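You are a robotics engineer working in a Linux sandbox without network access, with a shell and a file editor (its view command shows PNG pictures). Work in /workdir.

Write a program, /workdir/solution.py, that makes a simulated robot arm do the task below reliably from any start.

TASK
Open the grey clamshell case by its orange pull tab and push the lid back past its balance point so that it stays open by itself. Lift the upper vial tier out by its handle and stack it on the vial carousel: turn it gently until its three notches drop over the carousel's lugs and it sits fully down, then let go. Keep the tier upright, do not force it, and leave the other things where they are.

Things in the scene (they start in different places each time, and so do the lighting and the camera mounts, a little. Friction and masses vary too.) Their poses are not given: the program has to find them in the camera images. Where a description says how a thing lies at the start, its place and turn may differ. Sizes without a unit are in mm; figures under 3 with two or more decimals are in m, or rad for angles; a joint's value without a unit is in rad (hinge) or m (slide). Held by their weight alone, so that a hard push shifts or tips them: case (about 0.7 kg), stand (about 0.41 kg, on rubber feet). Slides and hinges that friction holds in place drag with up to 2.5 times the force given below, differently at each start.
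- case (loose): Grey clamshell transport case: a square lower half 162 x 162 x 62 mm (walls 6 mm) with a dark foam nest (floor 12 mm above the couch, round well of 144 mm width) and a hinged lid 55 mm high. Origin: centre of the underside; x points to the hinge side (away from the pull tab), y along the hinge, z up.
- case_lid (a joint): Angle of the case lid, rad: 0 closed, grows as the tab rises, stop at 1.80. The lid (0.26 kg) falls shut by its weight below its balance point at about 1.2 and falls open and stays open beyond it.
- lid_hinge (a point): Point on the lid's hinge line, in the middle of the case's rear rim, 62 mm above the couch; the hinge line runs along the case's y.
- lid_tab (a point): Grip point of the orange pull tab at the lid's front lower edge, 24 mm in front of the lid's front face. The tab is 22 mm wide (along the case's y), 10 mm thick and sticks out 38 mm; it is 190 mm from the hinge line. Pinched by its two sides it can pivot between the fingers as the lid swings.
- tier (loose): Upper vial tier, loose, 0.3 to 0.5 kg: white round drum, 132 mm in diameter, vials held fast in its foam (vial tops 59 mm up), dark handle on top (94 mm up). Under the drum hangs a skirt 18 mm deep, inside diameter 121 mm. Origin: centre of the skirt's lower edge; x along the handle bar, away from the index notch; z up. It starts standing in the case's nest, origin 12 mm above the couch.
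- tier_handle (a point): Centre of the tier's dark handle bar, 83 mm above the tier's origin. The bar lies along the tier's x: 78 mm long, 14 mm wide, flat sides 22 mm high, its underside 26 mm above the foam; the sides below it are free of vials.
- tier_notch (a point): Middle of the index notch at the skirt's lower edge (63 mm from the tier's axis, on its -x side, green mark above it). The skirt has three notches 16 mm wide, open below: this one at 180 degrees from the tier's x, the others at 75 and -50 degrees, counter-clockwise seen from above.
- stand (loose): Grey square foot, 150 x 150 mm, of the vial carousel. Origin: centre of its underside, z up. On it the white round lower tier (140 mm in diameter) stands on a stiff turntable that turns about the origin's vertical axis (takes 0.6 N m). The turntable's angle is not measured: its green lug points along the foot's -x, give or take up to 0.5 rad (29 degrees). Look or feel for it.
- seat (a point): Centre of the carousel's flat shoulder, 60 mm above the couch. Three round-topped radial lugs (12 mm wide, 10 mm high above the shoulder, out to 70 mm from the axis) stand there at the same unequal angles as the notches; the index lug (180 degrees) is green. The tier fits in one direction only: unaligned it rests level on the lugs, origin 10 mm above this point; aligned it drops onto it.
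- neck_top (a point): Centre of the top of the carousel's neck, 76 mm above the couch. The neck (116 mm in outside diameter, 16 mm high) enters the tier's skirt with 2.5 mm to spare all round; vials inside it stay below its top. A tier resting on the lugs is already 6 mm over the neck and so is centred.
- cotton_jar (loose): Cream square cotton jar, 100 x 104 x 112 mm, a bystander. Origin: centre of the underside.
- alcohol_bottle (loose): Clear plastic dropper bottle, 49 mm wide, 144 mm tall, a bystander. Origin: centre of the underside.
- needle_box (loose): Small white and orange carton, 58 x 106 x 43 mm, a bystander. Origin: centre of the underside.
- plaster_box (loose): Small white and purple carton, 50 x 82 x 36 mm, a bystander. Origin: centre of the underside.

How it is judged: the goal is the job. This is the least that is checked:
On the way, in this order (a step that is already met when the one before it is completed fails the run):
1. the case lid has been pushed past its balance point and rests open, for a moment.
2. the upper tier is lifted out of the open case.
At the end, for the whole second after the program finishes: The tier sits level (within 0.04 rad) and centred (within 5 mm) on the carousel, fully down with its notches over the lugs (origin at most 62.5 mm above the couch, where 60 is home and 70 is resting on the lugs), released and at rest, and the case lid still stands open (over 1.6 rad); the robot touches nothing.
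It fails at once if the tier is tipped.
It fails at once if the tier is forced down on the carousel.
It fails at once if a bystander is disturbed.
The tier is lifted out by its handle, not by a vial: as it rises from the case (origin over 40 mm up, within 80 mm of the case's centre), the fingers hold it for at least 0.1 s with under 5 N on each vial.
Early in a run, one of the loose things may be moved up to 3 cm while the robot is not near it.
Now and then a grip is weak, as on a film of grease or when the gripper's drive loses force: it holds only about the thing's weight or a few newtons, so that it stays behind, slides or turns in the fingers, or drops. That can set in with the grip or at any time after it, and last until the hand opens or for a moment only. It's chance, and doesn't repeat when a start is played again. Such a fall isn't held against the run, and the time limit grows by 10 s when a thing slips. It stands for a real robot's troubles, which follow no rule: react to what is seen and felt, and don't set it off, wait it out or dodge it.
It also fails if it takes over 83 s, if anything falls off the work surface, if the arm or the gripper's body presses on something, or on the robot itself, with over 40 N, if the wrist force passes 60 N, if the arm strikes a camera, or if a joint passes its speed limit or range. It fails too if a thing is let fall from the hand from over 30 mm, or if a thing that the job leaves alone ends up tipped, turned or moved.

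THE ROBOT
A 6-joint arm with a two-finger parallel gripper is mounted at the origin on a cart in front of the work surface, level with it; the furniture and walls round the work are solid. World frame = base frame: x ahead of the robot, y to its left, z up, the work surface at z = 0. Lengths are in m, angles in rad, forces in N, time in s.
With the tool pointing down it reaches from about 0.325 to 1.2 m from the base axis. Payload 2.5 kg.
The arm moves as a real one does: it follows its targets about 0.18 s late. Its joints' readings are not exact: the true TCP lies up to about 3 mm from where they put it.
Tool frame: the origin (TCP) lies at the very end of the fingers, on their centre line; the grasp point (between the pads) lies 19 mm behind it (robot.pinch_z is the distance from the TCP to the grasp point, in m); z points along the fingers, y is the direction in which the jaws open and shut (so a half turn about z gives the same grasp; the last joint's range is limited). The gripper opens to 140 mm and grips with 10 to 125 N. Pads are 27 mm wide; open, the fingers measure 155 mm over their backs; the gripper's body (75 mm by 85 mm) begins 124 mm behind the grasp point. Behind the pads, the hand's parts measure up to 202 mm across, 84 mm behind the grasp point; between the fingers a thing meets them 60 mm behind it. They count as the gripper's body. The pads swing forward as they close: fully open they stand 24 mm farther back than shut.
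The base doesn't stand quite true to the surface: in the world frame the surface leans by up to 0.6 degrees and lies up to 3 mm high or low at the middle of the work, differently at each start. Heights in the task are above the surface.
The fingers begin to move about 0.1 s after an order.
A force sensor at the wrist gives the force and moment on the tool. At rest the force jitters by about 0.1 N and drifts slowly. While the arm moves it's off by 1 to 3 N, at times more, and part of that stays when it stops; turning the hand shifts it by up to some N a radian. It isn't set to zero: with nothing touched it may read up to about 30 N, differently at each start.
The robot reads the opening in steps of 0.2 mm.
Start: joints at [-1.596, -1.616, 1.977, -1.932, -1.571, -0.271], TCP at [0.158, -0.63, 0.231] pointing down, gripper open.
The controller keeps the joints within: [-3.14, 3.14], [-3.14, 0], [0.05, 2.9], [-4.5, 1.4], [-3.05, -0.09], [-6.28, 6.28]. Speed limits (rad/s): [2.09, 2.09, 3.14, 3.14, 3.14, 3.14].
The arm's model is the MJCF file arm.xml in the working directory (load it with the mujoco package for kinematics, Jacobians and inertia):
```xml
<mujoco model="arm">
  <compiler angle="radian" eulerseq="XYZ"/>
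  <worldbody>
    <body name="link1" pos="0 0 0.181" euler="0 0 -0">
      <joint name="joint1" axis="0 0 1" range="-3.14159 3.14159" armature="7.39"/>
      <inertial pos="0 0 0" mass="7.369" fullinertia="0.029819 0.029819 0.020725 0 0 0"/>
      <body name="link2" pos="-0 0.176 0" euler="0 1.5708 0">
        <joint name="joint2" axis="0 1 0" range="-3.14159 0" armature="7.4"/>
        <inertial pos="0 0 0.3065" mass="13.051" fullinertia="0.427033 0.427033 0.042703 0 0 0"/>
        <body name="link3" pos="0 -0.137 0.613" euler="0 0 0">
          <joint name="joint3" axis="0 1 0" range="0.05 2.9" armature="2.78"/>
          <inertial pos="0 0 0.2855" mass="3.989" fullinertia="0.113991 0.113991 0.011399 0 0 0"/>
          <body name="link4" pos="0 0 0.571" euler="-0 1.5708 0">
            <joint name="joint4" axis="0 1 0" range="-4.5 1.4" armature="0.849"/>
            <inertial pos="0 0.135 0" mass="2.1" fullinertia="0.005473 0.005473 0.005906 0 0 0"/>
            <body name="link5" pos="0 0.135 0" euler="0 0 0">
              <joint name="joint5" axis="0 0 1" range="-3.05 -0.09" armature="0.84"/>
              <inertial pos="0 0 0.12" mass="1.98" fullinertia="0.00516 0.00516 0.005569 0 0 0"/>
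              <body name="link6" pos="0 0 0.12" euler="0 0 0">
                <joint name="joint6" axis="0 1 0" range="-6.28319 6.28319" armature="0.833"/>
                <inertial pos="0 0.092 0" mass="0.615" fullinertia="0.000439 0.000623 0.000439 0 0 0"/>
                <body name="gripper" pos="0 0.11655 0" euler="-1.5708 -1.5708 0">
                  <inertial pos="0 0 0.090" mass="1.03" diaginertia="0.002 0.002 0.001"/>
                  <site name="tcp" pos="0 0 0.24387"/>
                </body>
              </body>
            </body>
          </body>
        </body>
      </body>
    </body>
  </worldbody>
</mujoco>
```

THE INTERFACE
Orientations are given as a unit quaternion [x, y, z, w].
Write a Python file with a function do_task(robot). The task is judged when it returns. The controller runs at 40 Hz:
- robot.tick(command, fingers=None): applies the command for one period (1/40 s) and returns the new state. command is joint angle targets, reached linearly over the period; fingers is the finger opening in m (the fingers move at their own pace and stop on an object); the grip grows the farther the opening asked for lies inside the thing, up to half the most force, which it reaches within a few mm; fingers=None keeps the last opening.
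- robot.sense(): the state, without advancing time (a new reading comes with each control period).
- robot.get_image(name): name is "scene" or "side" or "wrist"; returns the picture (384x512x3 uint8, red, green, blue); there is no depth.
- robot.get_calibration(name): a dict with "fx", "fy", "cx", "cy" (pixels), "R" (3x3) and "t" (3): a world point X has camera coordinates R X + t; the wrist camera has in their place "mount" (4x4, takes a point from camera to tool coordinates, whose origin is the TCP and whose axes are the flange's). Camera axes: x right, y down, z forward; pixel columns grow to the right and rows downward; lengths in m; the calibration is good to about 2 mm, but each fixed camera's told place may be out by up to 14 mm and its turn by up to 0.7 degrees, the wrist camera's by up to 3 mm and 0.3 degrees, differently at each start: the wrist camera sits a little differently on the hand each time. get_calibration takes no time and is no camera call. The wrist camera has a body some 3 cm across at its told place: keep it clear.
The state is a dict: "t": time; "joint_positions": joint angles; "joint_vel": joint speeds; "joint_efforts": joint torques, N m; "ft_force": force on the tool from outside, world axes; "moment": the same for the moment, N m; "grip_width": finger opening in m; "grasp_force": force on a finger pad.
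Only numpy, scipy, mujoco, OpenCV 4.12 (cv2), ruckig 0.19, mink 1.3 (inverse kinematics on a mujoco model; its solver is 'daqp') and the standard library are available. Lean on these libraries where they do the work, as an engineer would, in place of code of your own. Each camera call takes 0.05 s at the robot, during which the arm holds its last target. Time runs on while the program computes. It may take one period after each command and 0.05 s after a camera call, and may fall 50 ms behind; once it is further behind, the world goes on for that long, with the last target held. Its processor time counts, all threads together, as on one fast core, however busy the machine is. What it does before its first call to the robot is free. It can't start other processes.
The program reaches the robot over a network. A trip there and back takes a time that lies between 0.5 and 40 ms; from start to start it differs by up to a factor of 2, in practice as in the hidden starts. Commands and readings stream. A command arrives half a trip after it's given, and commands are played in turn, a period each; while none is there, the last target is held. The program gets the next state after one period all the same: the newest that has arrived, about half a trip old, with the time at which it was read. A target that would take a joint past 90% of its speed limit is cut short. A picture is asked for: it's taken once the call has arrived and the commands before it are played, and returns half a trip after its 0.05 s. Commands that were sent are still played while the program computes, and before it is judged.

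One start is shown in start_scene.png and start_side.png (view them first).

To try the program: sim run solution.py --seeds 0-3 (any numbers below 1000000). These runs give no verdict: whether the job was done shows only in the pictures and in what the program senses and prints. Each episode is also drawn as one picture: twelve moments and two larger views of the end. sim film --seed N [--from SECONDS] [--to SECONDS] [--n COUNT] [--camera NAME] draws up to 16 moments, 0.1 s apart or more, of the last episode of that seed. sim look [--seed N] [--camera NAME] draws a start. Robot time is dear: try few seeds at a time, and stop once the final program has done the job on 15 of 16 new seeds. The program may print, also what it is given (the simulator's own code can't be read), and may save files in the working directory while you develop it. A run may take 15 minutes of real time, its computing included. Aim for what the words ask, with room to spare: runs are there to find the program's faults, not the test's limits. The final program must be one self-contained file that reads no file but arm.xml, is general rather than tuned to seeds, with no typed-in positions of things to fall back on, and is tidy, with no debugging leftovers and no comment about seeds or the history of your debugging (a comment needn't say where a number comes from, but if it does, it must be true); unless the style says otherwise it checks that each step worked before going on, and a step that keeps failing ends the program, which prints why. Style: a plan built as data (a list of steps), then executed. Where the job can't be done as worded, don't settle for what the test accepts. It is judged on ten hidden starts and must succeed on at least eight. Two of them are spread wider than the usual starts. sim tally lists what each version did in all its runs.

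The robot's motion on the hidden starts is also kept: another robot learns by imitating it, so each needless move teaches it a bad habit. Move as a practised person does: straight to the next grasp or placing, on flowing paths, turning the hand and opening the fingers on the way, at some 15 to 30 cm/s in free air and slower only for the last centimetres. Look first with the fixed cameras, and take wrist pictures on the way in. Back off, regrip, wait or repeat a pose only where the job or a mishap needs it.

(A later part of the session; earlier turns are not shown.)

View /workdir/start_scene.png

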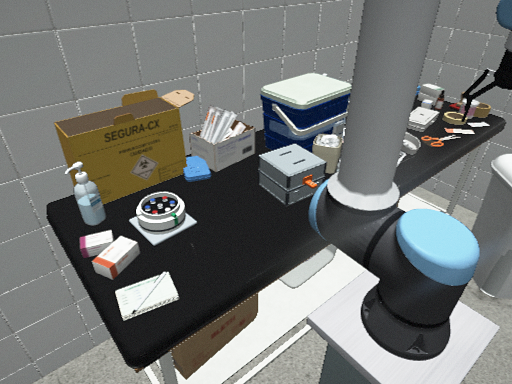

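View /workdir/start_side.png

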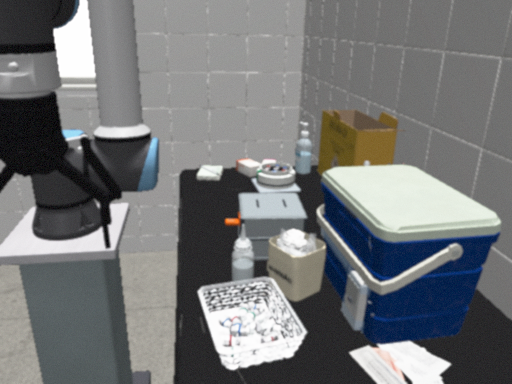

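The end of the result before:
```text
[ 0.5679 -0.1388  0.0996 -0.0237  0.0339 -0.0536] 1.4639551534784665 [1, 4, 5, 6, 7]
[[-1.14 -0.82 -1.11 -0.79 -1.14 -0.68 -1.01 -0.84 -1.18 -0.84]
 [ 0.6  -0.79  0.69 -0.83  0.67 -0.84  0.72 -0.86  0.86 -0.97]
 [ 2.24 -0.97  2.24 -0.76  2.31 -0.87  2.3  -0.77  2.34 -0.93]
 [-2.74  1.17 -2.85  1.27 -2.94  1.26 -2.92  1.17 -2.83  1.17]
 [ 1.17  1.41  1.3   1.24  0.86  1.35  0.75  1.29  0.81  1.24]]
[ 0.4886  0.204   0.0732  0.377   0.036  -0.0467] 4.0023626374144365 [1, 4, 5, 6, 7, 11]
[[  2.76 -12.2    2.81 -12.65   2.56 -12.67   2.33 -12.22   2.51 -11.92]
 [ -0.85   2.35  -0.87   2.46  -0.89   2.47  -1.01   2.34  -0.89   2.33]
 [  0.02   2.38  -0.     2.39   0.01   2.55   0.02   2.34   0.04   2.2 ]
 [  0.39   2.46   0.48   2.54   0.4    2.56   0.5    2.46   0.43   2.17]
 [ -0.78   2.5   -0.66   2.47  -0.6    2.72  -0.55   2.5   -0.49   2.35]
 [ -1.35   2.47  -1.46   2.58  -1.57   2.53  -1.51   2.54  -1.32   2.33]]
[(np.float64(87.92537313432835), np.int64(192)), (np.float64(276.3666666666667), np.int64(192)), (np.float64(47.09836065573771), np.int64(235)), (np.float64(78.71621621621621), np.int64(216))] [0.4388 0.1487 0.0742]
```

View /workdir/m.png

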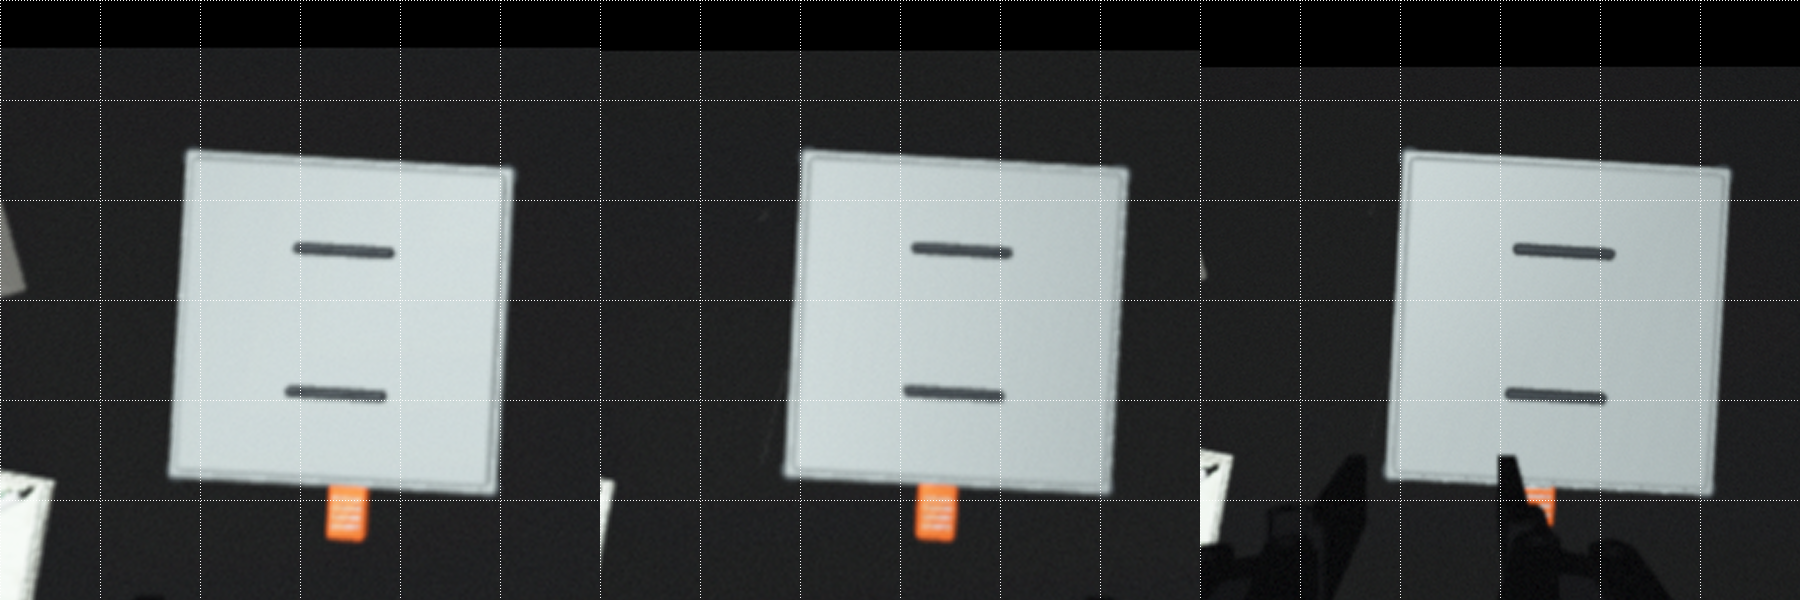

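```bash
cd /workdir; sed -i 's/    ang=np.radians/    obs=[o for o in obs if (o[0]>=4 if k else True)]\n    if k==0: print([ (o[0],o[1].mean(0)) for o in obs]); obs=obs[:3]\n    ang=np.radians/; s/,(.6,-.11)),/,(.57,-.13)),/;s/<60: pts/<75: pts/;s/30<st\[l,4\]<200/20<st[l,4]<300/' dev/a.py; python dev/a.py
```

```text
[(1, array([271.6976, 102.8612])), (4, array([289.397 , 103.0407])), (5, array([333.967 , 103.5295])), (6, array([404.6573, 101.8471])), (7, array([484.7061, 100.9106])), (11, array([285.1706, 121.8816]))]
[ 0.5669 -0.1407  0.0941 -0.0231  0.0344 -0.0654] 0.08169319769221679 [1, 4, 5]
[[ 0.    0.1   0.05  0.09 -0.02  0.19  0.05  0.06 -0.13  0.11]
 [-0.03  0.07  0.04 -0.02 -0.05 -0.04 -0.03 -0.03  0.13 -0.09]
 [ 0.04 -0.18 -0.   -0.02 -0.02 -0.14 -0.06  0.    0.03 -0.11]]
[ 0.4919  0.2031  0.0706  0.3777  0.0362 -0.0532] 0.15450536259799028 [4, 5, 6, 7, 9, 11]
[[-0.17  0.02 -0.23  0.03 -0.31  0.04 -0.46  0.01 -0.3   0.09]
 [ 0.06  0.02  0.   -0.06 -0.06  0.1  -0.05 -0.01  0.01 -0.07]
 [ 0.22  0.12  0.26  0.1   0.12  0.12  0.2   0.12  0.18 -0.09]
 [-0.08  0.18  0.01  0.05  0.01  0.31  0.03  0.18  0.12  0.13]
 [-0.16  0.01 -0.15 -0.14 -0.04 -0.2   0.12 -0.33  0.01 -0.17]
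 [ 0.29 -0.07  0.16 -0.05 -0.01 -0.11  0.01  0.01  0.23 -0.11]]
[(np.float64(87.92537313432835), np.int64(192)), (np.float64(276.3666666666667), np.int64(192)), (np.float64(47.09836065573771), np.int64(235)), (np.float64(78.71621621621621), np.int64(216))] [0.4388 0.1487 0.0742]
```

```bash
cd /workdir; cat > dev/core.py <<'E'
import itertools
from dataclasses import dataclass

import cv2
import mink
import mujoco
import numpy as np
import ruckig
from scipy.optimize import least_squares
from scipy.spatial.transform import Rotation

cv2.setNumThreads(1)
DT = 1 / 40
EXPOSURE_AGE = 0.052

def wrap(angle):
    return (angle + np.pi) % (2 * np.pi) - np.pi

def rot_z(yaw):
    c, s = np.cos(yaw), np.sin(yaw)
    return np.array([[c, -s, 0], [s, c, 0], [0, 0, 1]])

def place(pose, points):
    return np.asarray(points) @ rot_z(pose[3]).T + pose[:3]

class Stroke:
    def __init__(self, path, length, speed, accel):
        limits = ruckig.InputParameter(1)
        limits.target_position = [1.0]
        length = max(length, 1e-4)
        limits.max_velocity = [speed / length]
        limits.max_acceleration = [accel / length]
        limits.max_jerk = [5 * accel / length]
        self.profile = ruckig.Trajectory(1)
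        ruckig.Ruckig(1).calculate(limits, self.profile)
        self.path, self.time = path, 0.0
    @property
    def left(self):
        return self.profile.duration - self.time
    def shift(self):
        return self.path(self.profile.at_time(min(self.time, self.profile.duration))[0][0])

class Arm:
    def __init__(self, robot):
        self.robot = robot
        model = mujoco.MjModel.from_xml_path("arm.xml")
        self.planned, self.measured = mink.Configuration(model), mink.Configuration(model)
        self.task = mink.FrameTask("tcp", "site", 1.0, 1.0)
        self.state = robot.sense()
        self.planned.update(self.state["joint_positions"])
        T = self.tool(self.state["joint_positions"])
        self.base = np.r_[T[:3, 3], np.arctan2(T[1, 0], T[0, 0])]
        self.strokes, self.fingers = [], None
    def tool(self, q):
        self.measured.update(q)
        return self.measured.get_transform_frame_to_world("tcp", "site").as_matrix()
    @property
    def goal(self):
        return self.base + sum(s.path(1.0) for s in self.strokes)
    @property
    def command(self):
        return self.base + sum(s.shift() for s in self.strokes)
    @property
    def left(self):
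        return max((s.left for s in self.strokes), default=0.0)
    def glide(self, goal, speed=0.28, accel=0.7):
        step = goal - self.goal
        self.strokes.append(Stroke(lambda s: s * step, max(np.linalg.norm(step[:3]), 0.2 * abs(step[3])), speed, accel))
    def tick(self):
        for s in self.strokes:
            s.time += DT
        self.base = self.base + sum(s.path(1.0) for s in self.strokes if s.left <= 0)
        self.strokes = [s for s in self.strokes if s.left > 0]
        pose = self.command
        R = mink.SO3.from_matrix(rot_z(pose[3]) @ np.diag([1.0, -1.0, -1.0]))
        self.task.set_target(mink.SE3.from_rotation_and_translation(R, pose[:3]))
        for _ in range(2):
            self.planned.integrate_inplace(mink.solve_ik(self.planned, [self.task], 1.0, "daqp", 1e-9), 1.0)
        self.state = self.robot.tick(self.planned.q, self.fingers)
    def run(self, lead=0.0):
        while self.left > lead:
            self.tick()
    def hold(self, seconds):
        for _ in range(round(seconds / DT)):
            self.tick()
    def look(self, name):
        image, cal = self.robot.get_image(name), self.robot.get_calibration(name)
        K = np.array([[cal["fx"], 0, cal["cx"]], [0, cal["fy"], cal["cy"]], [0, 0, 1]])
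        if name != "wrist":
            return View(image, K @ np.c_[cal["R"], cal["t"]])
        s = self.robot.sense()
        T = self.tool(s["joint_positions"] - EXPOSURE_AGE * s["joint_vel"])
        return View(image, K @ np.linalg.inv(T @ cal["mount"])[:3])

@dataclass
class View:
    image: np.ndarray
    P: np.ndarray
    def plan(self, centre, half, pitch):
        A = np.array([[pitch, 0, centre[0] - half], [0, pitch, centre[1] - half], [0, 0, centre[2]], [0, 0, 1]])
        n = round(2 * half / pitch)
        return cv2.warpPerspective(self.image, self.P @ A, (n, n), flags=cv2.INTER_LINEAR | cv2.WARP_INVERSE_MAP), A[:3]

def find_lid(view, near, reach, pitch):
    img, A = view.plan([*near[:2], 0.117], reach + 0.08, pitch)
    grey = cv2.cvtColor(img, cv2.COLOR_RGB2GRAY)
    k = round(0.018 / pitch) | 1
    ground = cv2.morphologyEx(grey, cv2.MORPH_CLOSE, np.ones((k, k), np.uint8))
    mask = (grey < 0.72 * ground) & (ground > 70)
    n, lab, st, ce = cv2.connectedComponentsWithStats(mask.astype(np.uint8))
    slots = []
    for i in range(1, n):
        if not 120e-6 < st[i, 4] * pitch**2 < 700e-6: continue
        x, y, w, h = st[i, :4]
        pts = np.argwhere(lab[y:y+h, x:x+w] == i)[:, ::-1] * pitch
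        val, vec = np.linalg.eigh(np.cov(pts.T))
        wd, ln = np.sqrt(12 * np.abs(val))
        if 0.04 < ln < 0.066 and wd < 0.014:
            slots.append((A @ [*ce[i], 1], vec[:, 1]))
    for (a, u), (b, v) in itertools.combinations(slots, 2):
        d = (a - b)[:2]; L = np.linalg.norm(d); d = d / L * np.sign(d[0])
        if abs(L - 0.072) < 0.008 and abs(d @ u) < 0.25 and abs(d @ v) < 0.25:
            return np.r_[(a + b)[:2] / 2, 0, np.arctan2(d[1], d[0])]
E
cat > dev/a.py <<'E'
from c import *
from core import *
import time
for i in range(16):
    D=pickle.load(open(f'data/s{i}.pkl','rb'));t=time.time()
    print(i,[find_lid(View(D[n][0],Pm(D[n][1])),(.6,0),.4,.002) for n in ('scene','side')],round(time.time()-t,3))
for k in (0,1):
    log,ims=pickle.load(open(f'data/v{k}.pkl','rb'))
    for n,im,c,a,b,i in ims: print(n,find_lid(View(im,Pm(c,b['joint_positions']-.052*b['joint_vel'])),(.6,0),.3,.001))
E
python dev/a.py
cat > dev/rec.py <<'E'

class Rec:
    def __init__(s,r): s.r=r; s.log=[]; s.ims=[]; s.pinch_z=r.pinch_z
    def sense(s): return s.r.sense()
    def get_calibration(s,n): return s.r.get_calibration(n)
    def tick(s,q,f=None):
        st=s.r.tick(q,f); s.log.append((np.array(q),f,st)); return st
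    def get_image(s,n):
        a=s.r.sense(); im=s.r.get_image(n); s.ims.append((n,im,s.r.get_calibration(n),a,s.r.sense(),len(s.log))); return im
_do=do_task
def do_task(robot):
    import pickle
    np.set_printoptions(precision=4,suppress=True,linewidth=170)
    r=Rec(robot)
    try: _do(r)
    finally: pickle.dump((r.log,r.ims),open('data/last.pkl','wb'))
E
cat > dev/open_body.py <<'E'
def do_task(robot):
    arm=Arm(robot)
    case=find_lid(arm.look('scene'),(.6,0),.4,.002)
    def tab(case,th,dz=0):
        r,h=0.194,0.006
        p=place(case,[.085-r*np.cos(th)+h*np.sin(th),0,.062+r*np.sin(th)+h*np.cos(th)])
        return np.r_[p+[0,0,dz-.012],case[3]]
    arm.glide(np.array([.44,-.3,.26,0]));arm.run(.6)
    arm.glide(tab(case,0,.15));arm.fingers=.055;arm.run();arm.hold(.5)
    case=find_lid(arm.look('wrist'),case,.06,.001);print(case)
    arm.glide(tab(case,0,.05));arm.run();arm.hold(.5)
    case=find_lid(arm.look('wrist'),case,.06,.001);print(case)
    arm.glide(tab(case,0));arm.run();arm.hold(.4);arm.look('wrist')
    arm.fingers=.021;arm.hold(.6);arm.look('wrist');arm.look('scene');arm.look('side')
    arm.strokes.append(Stroke(lambda s:tab(case,1.74*s)-tab(case,0),.34,.18,.4));arm.run();arm.hold(.4)
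    arm.look('side');arm.fingers=.05;arm.hold(.4);arm.look('wrist')
    arm.glide(arm.goal+[0,0,.04,0]);arm.run(.2)
    arm.glide(np.r_[place(case,[-.02,0,.27]),case[3]]);arm.run();arm.hold(.5);arm.look('wrist');arm.look('scene')
    arm.glide(np.r_[place(case,[-.06,0,.2]),case[3]]);arm.run();arm.hold(.5);arm.look('wrist')
    arm.glide(np.r_[place(case,[0,0,.14]),case[3]]);arm.run();arm.hold(.5);arm.look('wrist')
    arm.glide(np.r_[place(case,[-.05,0.1,.17]),case[3]]);arm.run();arm.hold(.5);arm.look('wrist')
    arm.glide(np.r_[place(case,[-.02,0,.16]),case[3]+1.5]);arm.run();arm.hold(.5);arm.look('wrist')
E
cat dev/core.py dev/open_body.py dev/rec.py > dev/t.py
for s in 2 3; do sim run dev/t.py --seeds $s; mv data/last.pkl data/o$s.pkl; done
cat > dev/sheet.py <<'E'
import pickle,cv2,numpy as np,sys
log,ims=pickle.load(open(sys.argv[1],'rb'))
L=[]
for j,i in enumerate(ims):
    o=i[1][...,::-1].copy();cv2.putText(o,'%d t=%.2f'%(j,i[4]['t']),(5,20),0,.6,(0,255,255),2);L.append(o)
if len(sys.argv)>3: L=L[int(sys.argv[3]):]
L=L[:16]
while len(L)%4:L.append(0*L[0])
cv2.imwrite(sys.argv[2],np.vstack([np.hstack(L[i:i+4]) for i in range(0,len(L),4)]))
E
python dev/sheet.py data/o2.pkl m0.png 3;python dev/sheet.py data/o3.pkl m1.png 3
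```

View /workdir/m0.png

View /workdir/m1.png

```text
0 [array([ 0.5392, -0.1618,  0.    ,  0.1817]), None] 0.013
1 [array([ 0.5562,  0.1304,  0.    , -0.0655]), None] 0.007
2 [array([ 0.5461,  0.2152,  0.    , -0.2073]), None] 0.008
3 [array([ 0.6032, -0.0554,  0.    ,  0.026 ]), None] 0.008
4 [array([ 0.5924,  0.1654,  0.    , -0.1903]), None] 0.008
5 [array([ 0.6045, -0.1352,  0.    , -0.1071]), array([ 0.589 , -0.1089,  0.    , -0.0847])] 0.008
6 [array([ 0.5568,  0.1656,  0.    , -0.0603]), None] 0.008
7 [array([ 0.5406, -0.1358,  0.    , -0.1454]), None] 0.008
8 [array([0.5401, 0.1359, 0.    , 0.1107]), None] 0.008
9 [array([ 0.5726, -0.0517,  0.    ,  0.0566]), None] 0.008
10 [array([ 0.5769, -0.0131,  0.    , -0.1133]), None] 0.007
11 [array([ 0.5288,  0.1486,  0.    , -0.2329]), None] 0.008
12 [array([ 0.6073, -0.0743,  0.    , -0.2039]), None] 0.008
13 [array([ 0.5603, -0.0317,  0.    , -0.1353]), None] 0.008
14 [array([ 0.6201, -0.1008,  0.    ,  0.1853]), None] 0.008
15 [array([ 0.4968, -0.1782,  0.    ,  0.0617]), array([ 0.5215, -0.1986,  0.    ,  0.0833])] 0.008
scene [ 0.5562  0.1304  0.     -0.0681]
wrist [ 0.5588  0.1476  0.     -0.0515]
scene [ 0.5562  0.1302  0.     -0.0698]
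side None
wrist [ 0.5587  0.1481  0.     -0.0511]
wrist [ 0.5588  0.1455  0.     -0.0547]
wrist [ 0.559   0.1468  0.     -0.0535]
wrist [ 0.5592  0.1413  0.     -0.0603]
scene [ 0.5562  0.1302  0.     -0.0689]
wrist [ 0.5582  0.1401  0.     -0.0531]
wrist None
wrist [ 0.558   0.1482  0.     -0.0462]
scene [ 0.5391 -0.1616  0.      0.1996]
wrist [ 0.5399 -0.1714  0.      0.1859]
scene [ 0.5391 -0.1617  0.      0.1962]
side None
wrist [ 0.5397 -0.1721  0.      0.1907]
wrist [ 0.5399 -0.1727  0.      0.1883]
wrist [ 0.54   -0.1732  0.      0.1919]
wrist None
scene [ 0.5392 -0.1619  0.      0.1981]
wrist None
wrist [ 0.5391 -0.1717  0.      0.1901]
wrist [ 0.5393 -0.1715  0.      0.1857]
seed 2: ran (22.11 s)
  peaks (forces smoothed over 0.04 s; joint_speed as a share of its limit): {'wrist_N': 4.21, 'joint_speed': 0.5}
  printed:
    [ 0.5603  0.2006  0.     -0.2089]
    [ 0.5602  0.2012  0.     -0.2059]
seed 2 drawn, picture: /workdir/pics/film_19_2.png
1 run
seed 3: ran (21.08 s)
  peaks (forces smoothed over 0.04 s; joint_speed as a share of its limit): {'wrist_N': 4.17, 'joint_speed': 0.49}
  printed:
    [ 0.5981 -0.0588  0.      0.0325]
    [ 0.5983 -0.0588  0.      0.0394]
seed 3 drawn, picture: /workdir/pics/film_20_3.png
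1 run
```

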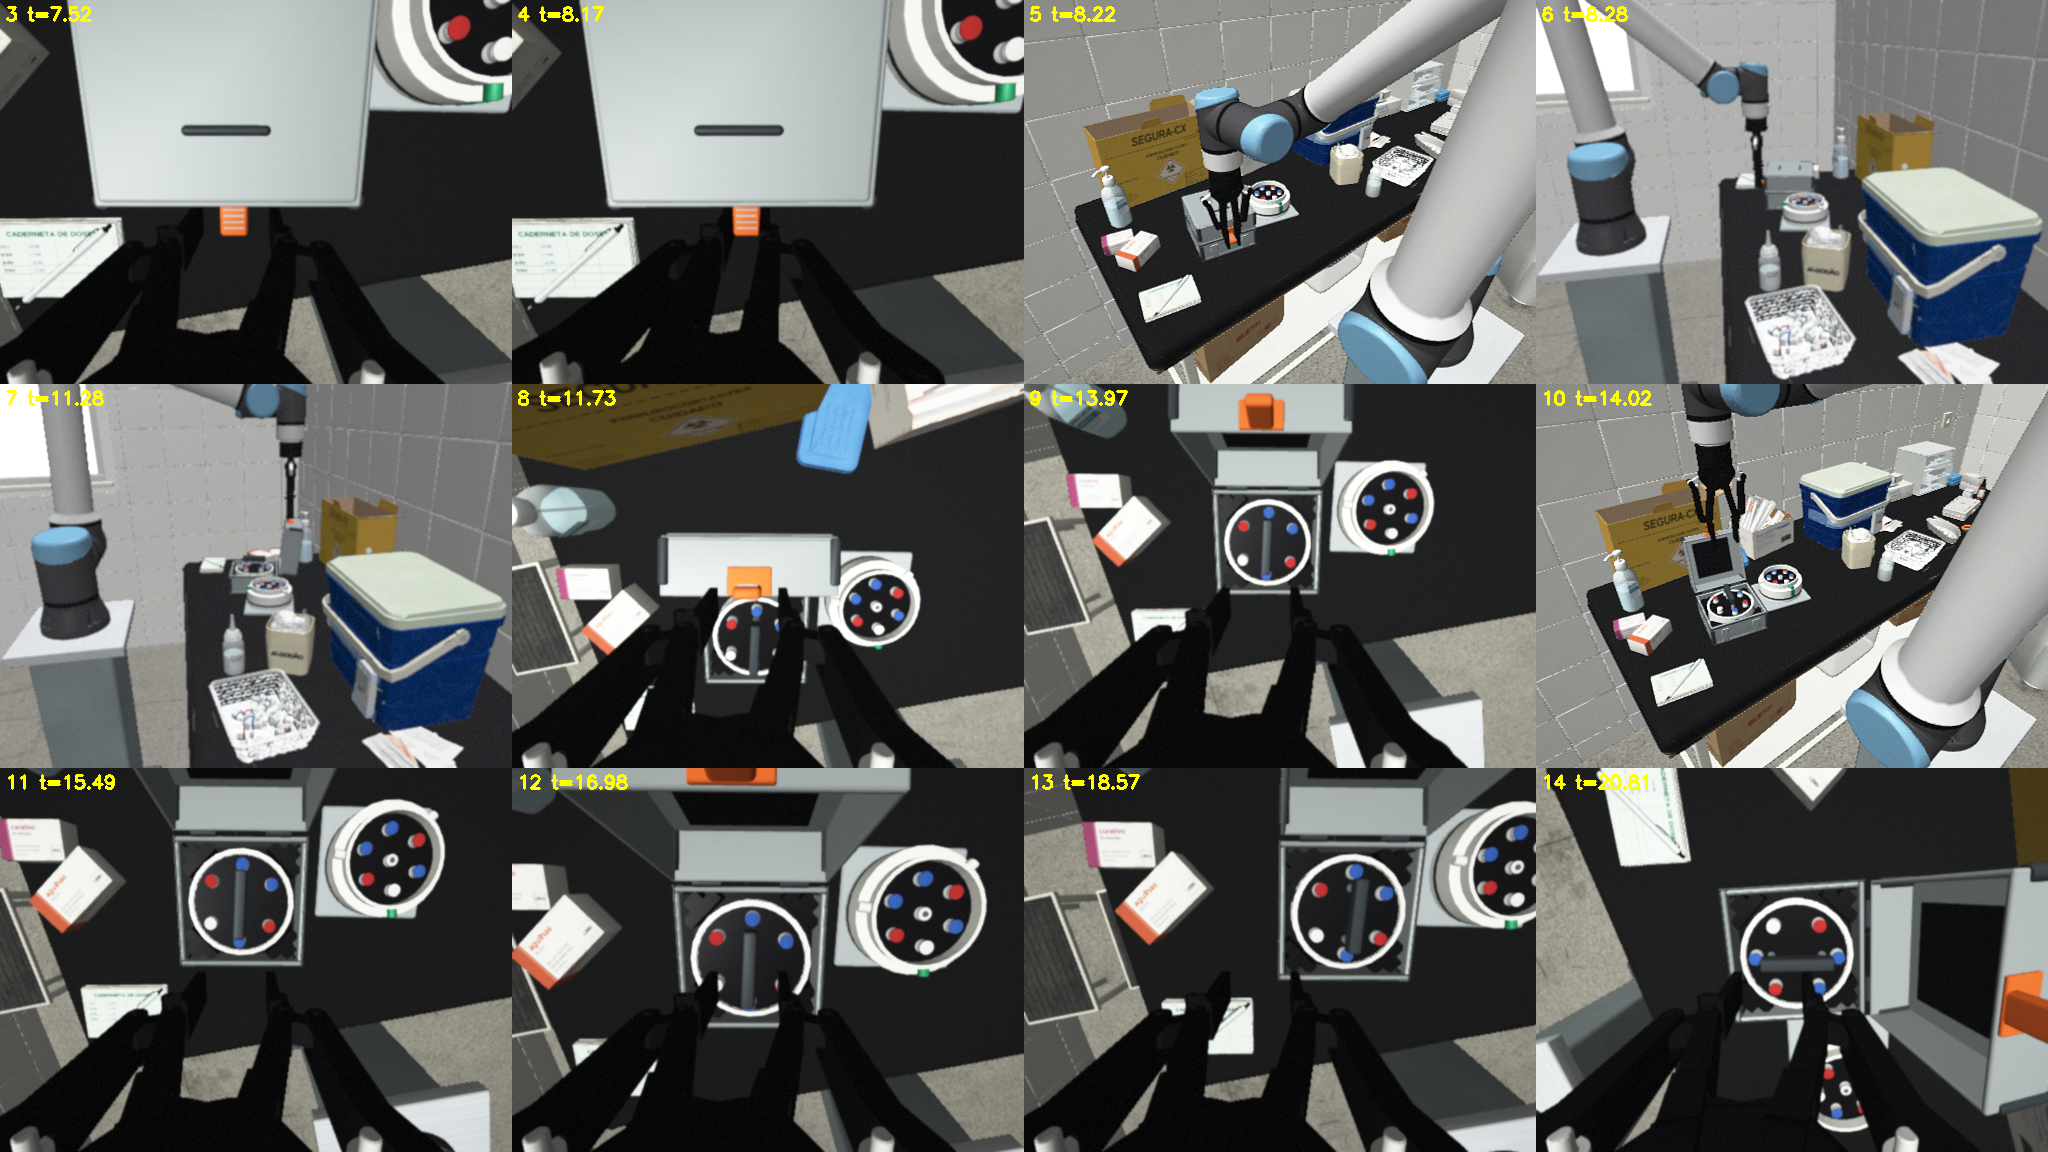

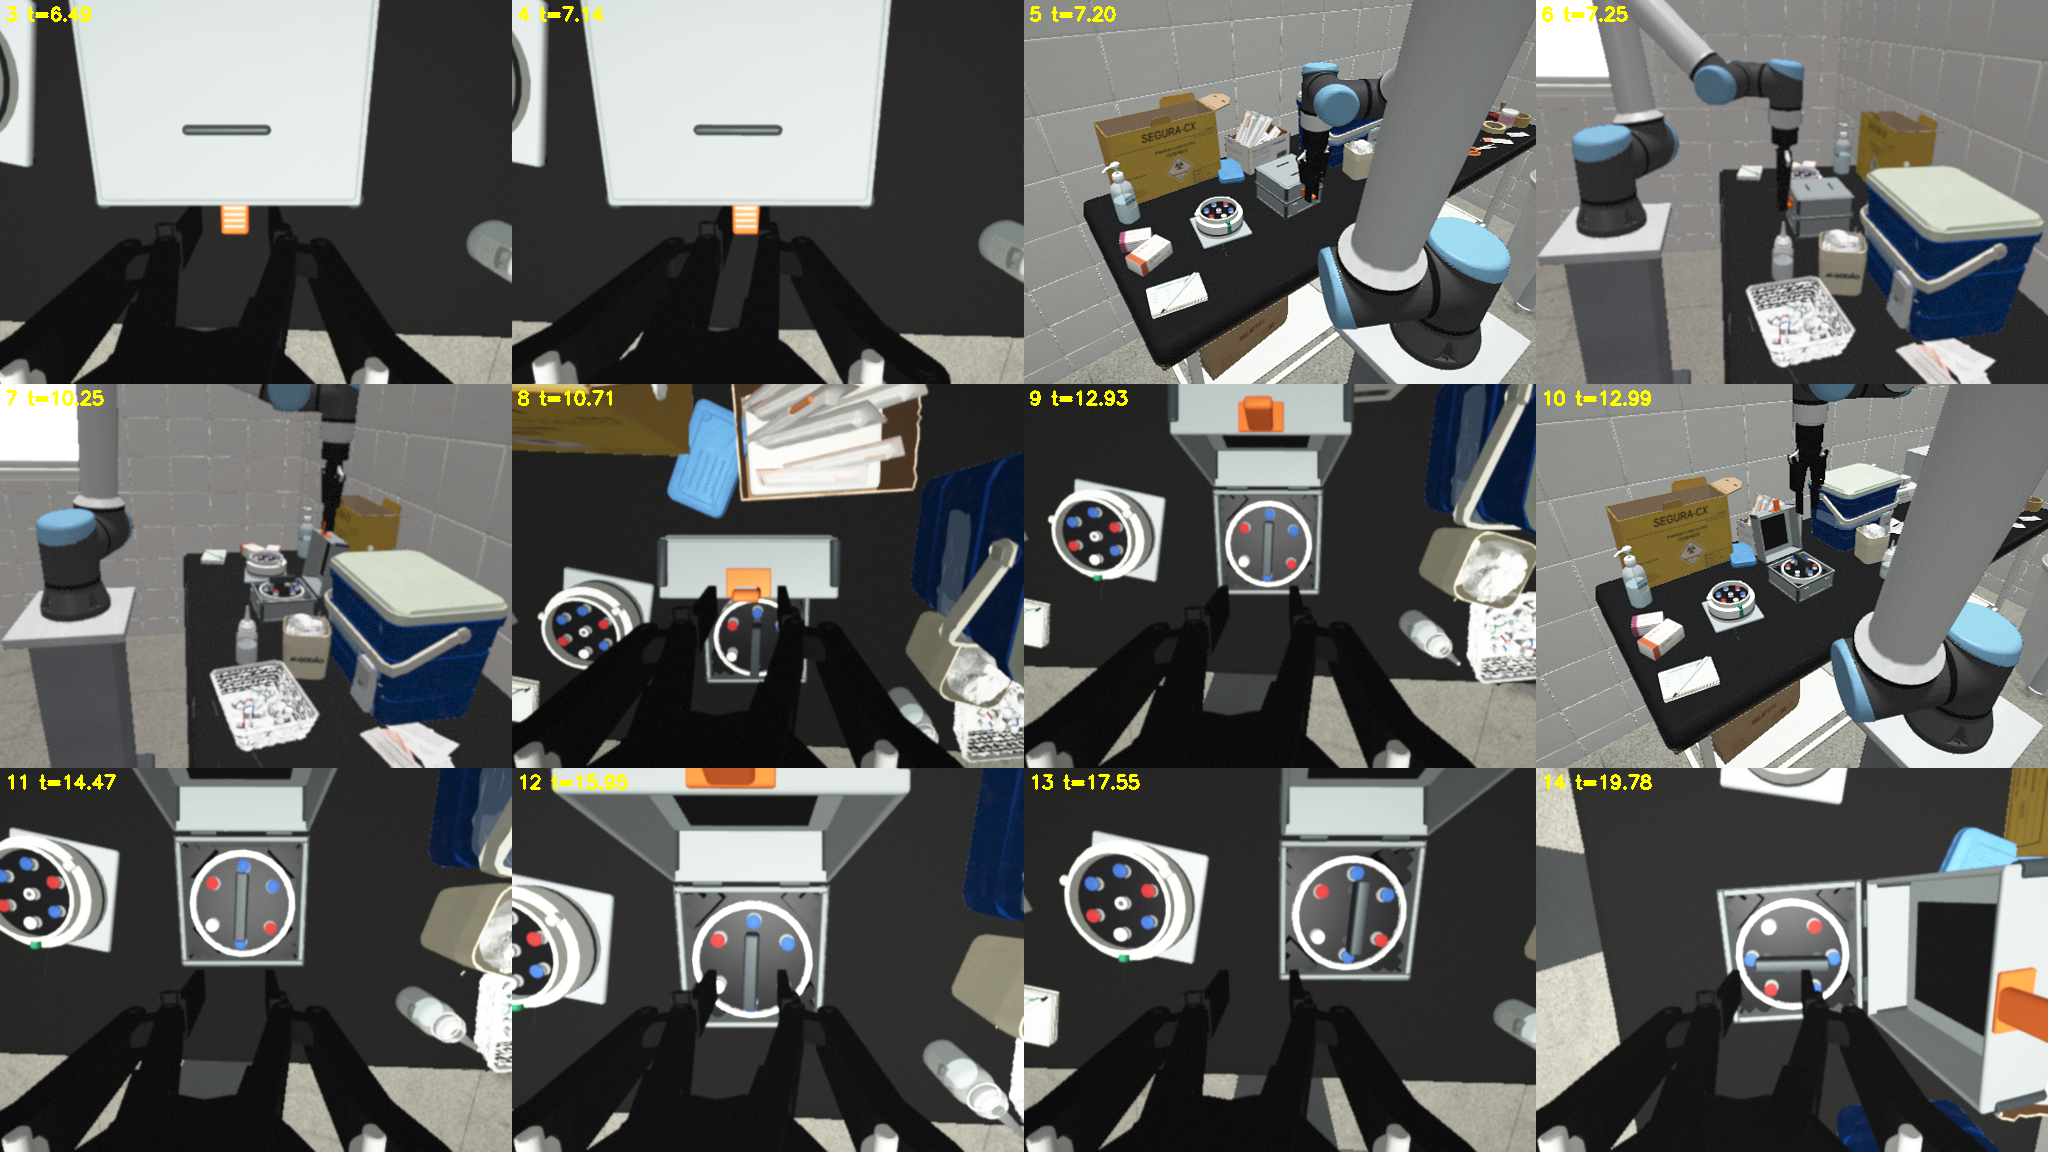

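```bash
cd /workdir; cat > dev/a.py <<'E'
from c import *
import matplotlib
E
python -c "import matplotlib" ; cat > dev/a.py <<'E'
from c import *
L=[]
for k,case in ((2,(.5602,.2012,-.206)),(3,(.5983,-.0588,.036))):
    log,ims=pickle.load(open(f'data/o{k}.pkl','rb'));row=[]
    for j in (11,12,14):
        n,im,c,a,b,i=ims[j];o=plan(im,Pm(c,b['joint_positions']),*case[:2],.071,.1,.00033333,case[2]);o[::30,::6]=255;o[::6,::30]=255;row.append(o[...,::-1])
    L.append(np.hstack(row))
    i0=ims[3][5];F0=log[i0][2]['ft_force'];M0=log[i0][2]['moment']
    for q,f,s in log[i0:ims[8][5]:5]: print('%.2f'%s['t'],fk(s['joint_positions'])[:3,3],(s['ft_force']-F0).round(1),(s['moment']-M0).round(2),'%.4f %.1f'%(s['grip_width'],s['grasp_force']))
cv2.imwrite('m.png',np.vstack(L))
E
python dev/a.py
```

View /workdir/m.png

```text
7.54 [0.4535 0.2234 0.0561] [0. 0. 0.] [0. 0. 0.] 0.0550 0.0
7.67 [0.4535 0.2234 0.056 ] [0. 0. 0.] [-0. -0. -0.] 0.0451 0.0
7.79 [0.4536 0.2235 0.0561] [-2.   0.3  3.7] [-0.01  0.7   0.09] 0.0214 10.7
7.92 [0.4536 0.2235 0.0561] [-1.5 -0.   2.6] [0.   0.45 0.09] 0.0214 11.6
8.04 [0.4536 0.2235 0.0561] [-1.4  0.   2.6] [-0.    0.45  0.09] 0.0214 11.6
8.32 [0.4536 0.2235 0.0561] [-1.4  0.   2.5] [-0.    0.45  0.09] 0.0214 11.6
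8.45 [0.4536 0.2235 0.0562] [ 1.3  0.2 -1.6] [ 0.12 -0.4   0.09] 0.0214 11.4
8.57 [0.4536 0.2234 0.0577] [ 2.  -0.2 -2.9] [ 0.08 -0.54  0.1 ] 0.0214 11.3
8.70 [0.4539 0.2233 0.0631] [ 1.8 -0.6 -3.1] [-0.04 -0.35  0.08] 0.0214 11.3
8.82 [0.4549 0.223  0.0737] [-0.3 -0.8 -2.6] [-0.04  0.31  0.09] 0.0214 11.3
8.95 [0.4578 0.2225 0.0894] [-2.1  0.1 -2.7] [0.13 0.76 0.06] 0.0214 11.3
9.07 [0.4633 0.2214 0.1086] [-1.9 -0.3 -1.8] [0.07 0.76 0.04] 0.0214 11.3
9.20 [0.4711 0.2198 0.1286] [-0.5 -0.3 -2.8] [-0.07  0.55  0.05] 0.0214 11.3
9.32 [0.4812 0.2177 0.1481] [ 0.  -0.8 -1.9] [-0.16  0.35  0.04] 0.0214 11.3
9.45 [0.4933 0.2152 0.1665] [ 0.1 -1.1 -1.7] [-0.21  0.28  0.03] 0.0214 11.3
9.57 [0.5074 0.2123 0.1834] [ 0.2 -1.8 -2.5] [-0.27  0.28  0.02] 0.0214 11.3
9.70 [0.5233 0.2089 0.1986] [ 0.1 -2.1 -1.5] [-0.35  0.39  0.01] 0.0214 11.3
9.82 [0.5408 0.2053 0.2118] [-0.6 -2.3 -1.7] [-0.44  0.53  0.01] 0.0214 11.4
9.95 [0.5596 0.2013 0.2229] [-1.3 -2.4 -0.5] [-0.52  0.64  0.02] 0.0214 11.5
10.07 [0.5796 0.1971 0.2317] [-1.3 -2.6  0.5] [-0.55  0.69  0.04] 0.0214 11.6
10.20 [0.6005 0.1928 0.2381] [-1.8 -2.8  1.7] [-0.56  0.72  0.04] 0.0214 11.8
10.32 [0.6219 0.1883 0.2421] [-0.6 -2.9  2.4] [-0.54  0.63  0.05] 0.0214 12.0
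10.45 [0.6424 0.184  0.2436] [-0.4 -2.2  3.5] [-0.53  0.42  0.04] 0.0214 12.1
10.57 [0.6594 0.1804 0.2431] [ 0.3 -2.   2.8] [-0.46  0.23  0.03] 0.0214 12.2
10.70 [0.6712 0.1779 0.242 ] [ 1.3 -1.2  3.5] [-0.4   0.09  0.03] 0.0214 12.3
10.82 [0.6776 0.1766 0.2411] [ 0.6 -2.2  2.8] [-0.33  0.06  0.01] 0.0214 12.3
10.95 [0.6801 0.176  0.2406] [ 0.5 -2.2  2.2] [-0.32  0.12  0.02] 0.0214 12.2
11.07 [0.681  0.1759 0.2405] [ 0.5 -2.2  2.3] [-0.34  0.15  0.02] 0.0214 12.2
11.20 [0.6812 0.1758 0.2404] [ 0.3 -2.   2.3] [-0.34  0.2   0.02] 0.0214 12.2
11.38 [0.6813 0.1758 0.2404] [ 0.3 -2.1  2.2] [-0.34  0.17  0.02] 0.0214 12.2
11.51 [0.6812 0.1759 0.2402] [ 0.3 -0.5  0.1] [0.01 0.   0.01] 0.0486 0.0
11.63 [0.6812 0.1759 0.2402] [ 0.3 -0.5 -0. ] [ 0.01 -0.    0.01] 0.0501 0.0
6.52 [ 0.4894 -0.0631  0.0561] [0. 0. 0.] [0. 0. 0.] 0.0550 0.0
6.64 [ 0.4894 -0.0631  0.056 ] [ 0.   0.1 -0. ] [0.   0.01 0.  ] 0.0451 0.0
6.77 [ 0.4895 -0.0632  0.056 ] [-1.7  0.4  3.6] [ 0.15  0.6  -0.1 ] 0.0214 10.1
6.89 [ 0.4895 -0.0632  0.0561] [-1.2  0.2  2.7] [ 0.08  0.48 -0.11] 0.0214 11.0
7.02 [ 0.4895 -0.0632  0.0561] [-1.3  0.3  2.7] [ 0.08  0.48 -0.11] 0.0214 11.0
7.30 [ 0.4895 -0.0632  0.0561] [-1.3  0.3  2.6] [ 0.07  0.48 -0.11] 0.0214 11.0
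7.42 [ 0.4894 -0.0631  0.0562] [ 1.  -0.6 -1.5] [-0.24 -0.34 -0.11] 0.0214 10.8
7.55 [ 0.4894 -0.0631  0.0577] [ 1.8 -0.9 -3. ] [-0.24 -0.43 -0.11] 0.0214 10.8
7.67 [ 0.4897 -0.0631  0.0631] [ 0.8 -1.1 -2.6] [-0.28 -0.13 -0.08] 0.0214 10.7
7.80 [ 0.4908 -0.063   0.0736] [-1.9 -2.2 -2.7] [-0.42  0.65 -0.09] 0.0214 10.8
7.92 [ 0.4938 -0.0629  0.0894] [-2.8 -0.7 -1.8] [-0.21  0.96 -0.08] 0.0214 10.8
8.05 [ 0.4994 -0.0628  0.1086] [-2.2 -0.7 -1.7] [-0.1   0.95 -0.07] 0.0214 10.8
8.18 [ 0.5073 -0.0625  0.1286] [-1.9 -0.6 -2. ] [ 0.04  0.83 -0.07] 0.0214 10.8
8.30 [ 0.5176 -0.0621  0.1481] [-2.   0.4 -0.8] [ 0.12  0.58 -0.07] 0.0214 10.8
8.43 [ 0.53   -0.0617  0.1665] [-1.2 -0.4 -1.7] [ 0.14  0.48 -0.07] 0.0214 10.8
8.55 [ 0.5444 -0.0611  0.1835] [-0.6  0.3 -1.8] [ 0.15  0.47 -0.05] 0.0214 10.9
8.68 [ 0.5606 -0.0605  0.1987] [-1.3  0.5 -0.5] [ 0.17  0.58 -0.05] 0.0214 10.9
8.80 [ 0.5784 -0.0598  0.2119] [-2.1  0.6 -0.3] [ 0.23  0.68 -0.03] 0.0214 11.0
8.93 [ 0.5977 -0.0591  0.223 ] [-1.4  0.4  0.4] [ 0.29  0.74 -0.03] 0.0214 11.2
9.05 [ 0.6181 -0.0583  0.2319] [-1.7  1.7  0.9] [ 0.37  0.76 -0.02] 0.0214 11.3
9.18 [ 0.6395 -0.0574  0.2383] [-1.3  1.   2.9] [ 0.45  0.71 -0.02] 0.0214 11.5
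9.30 [ 0.6613 -0.0566  0.2422] [-1.5  1.1  3.8] [ 0.53  0.57 -0.03] 0.0214 11.6
9.43 [ 0.6822 -0.0558  0.2437] [-0.9  1.2  3.9] [ 0.49  0.35 -0.02] 0.0214 11.8
9.55 [ 0.6995 -0.0551  0.2432] [0.4 0.3 3.7] [ 0.28  0.16 -0.02] 0.0214 11.8
9.68 [ 0.7115 -0.0545  0.2421] [ 0.6 -0.2  3.6] [ 0.08  0.03 -0.02] 0.0214 11.9
9.80 [ 0.7181 -0.0543  0.2411] [ 0.6 -0.3  3. ] [-0.08  0.01 -0.02] 0.0214 11.9
9.93 [ 0.7207 -0.0542  0.2407] [ 0.6 -0.8  2.4] [-0.21  0.04 -0.01] 0.0214 11.8
10.05 [ 0.7216 -0.0541  0.2405] [ 0.2 -0.7  2.2] [-0.25  0.09 -0.01] 0.0214 11.8
10.18 [ 0.7219 -0.0541  0.2405] [ 0.1 -0.8  2.2] [-0.27  0.1  -0.01] 0.0214 11.8
10.35 [ 0.722  -0.0541  0.2405] [ 0.1 -1.   2. ] [-0.26  0.1  -0.01] 0.0214 11.8
10.47 [ 0.7218 -0.054   0.2402] [-0.3 -0.  -0.4] [ 0.    0.01 -0.01] 0.0486 0.0
10.60 [ 0.7218 -0.054   0.2402] [-0.2  0.1 -0.3] [-0.    0.01 -0.01] 0.0501 0.0
Traceback (most recent call last):
  File "<string>", line 1, in <module>
    import matplotlib
ModuleNotFoundError: No module named 'matplotlib'
```

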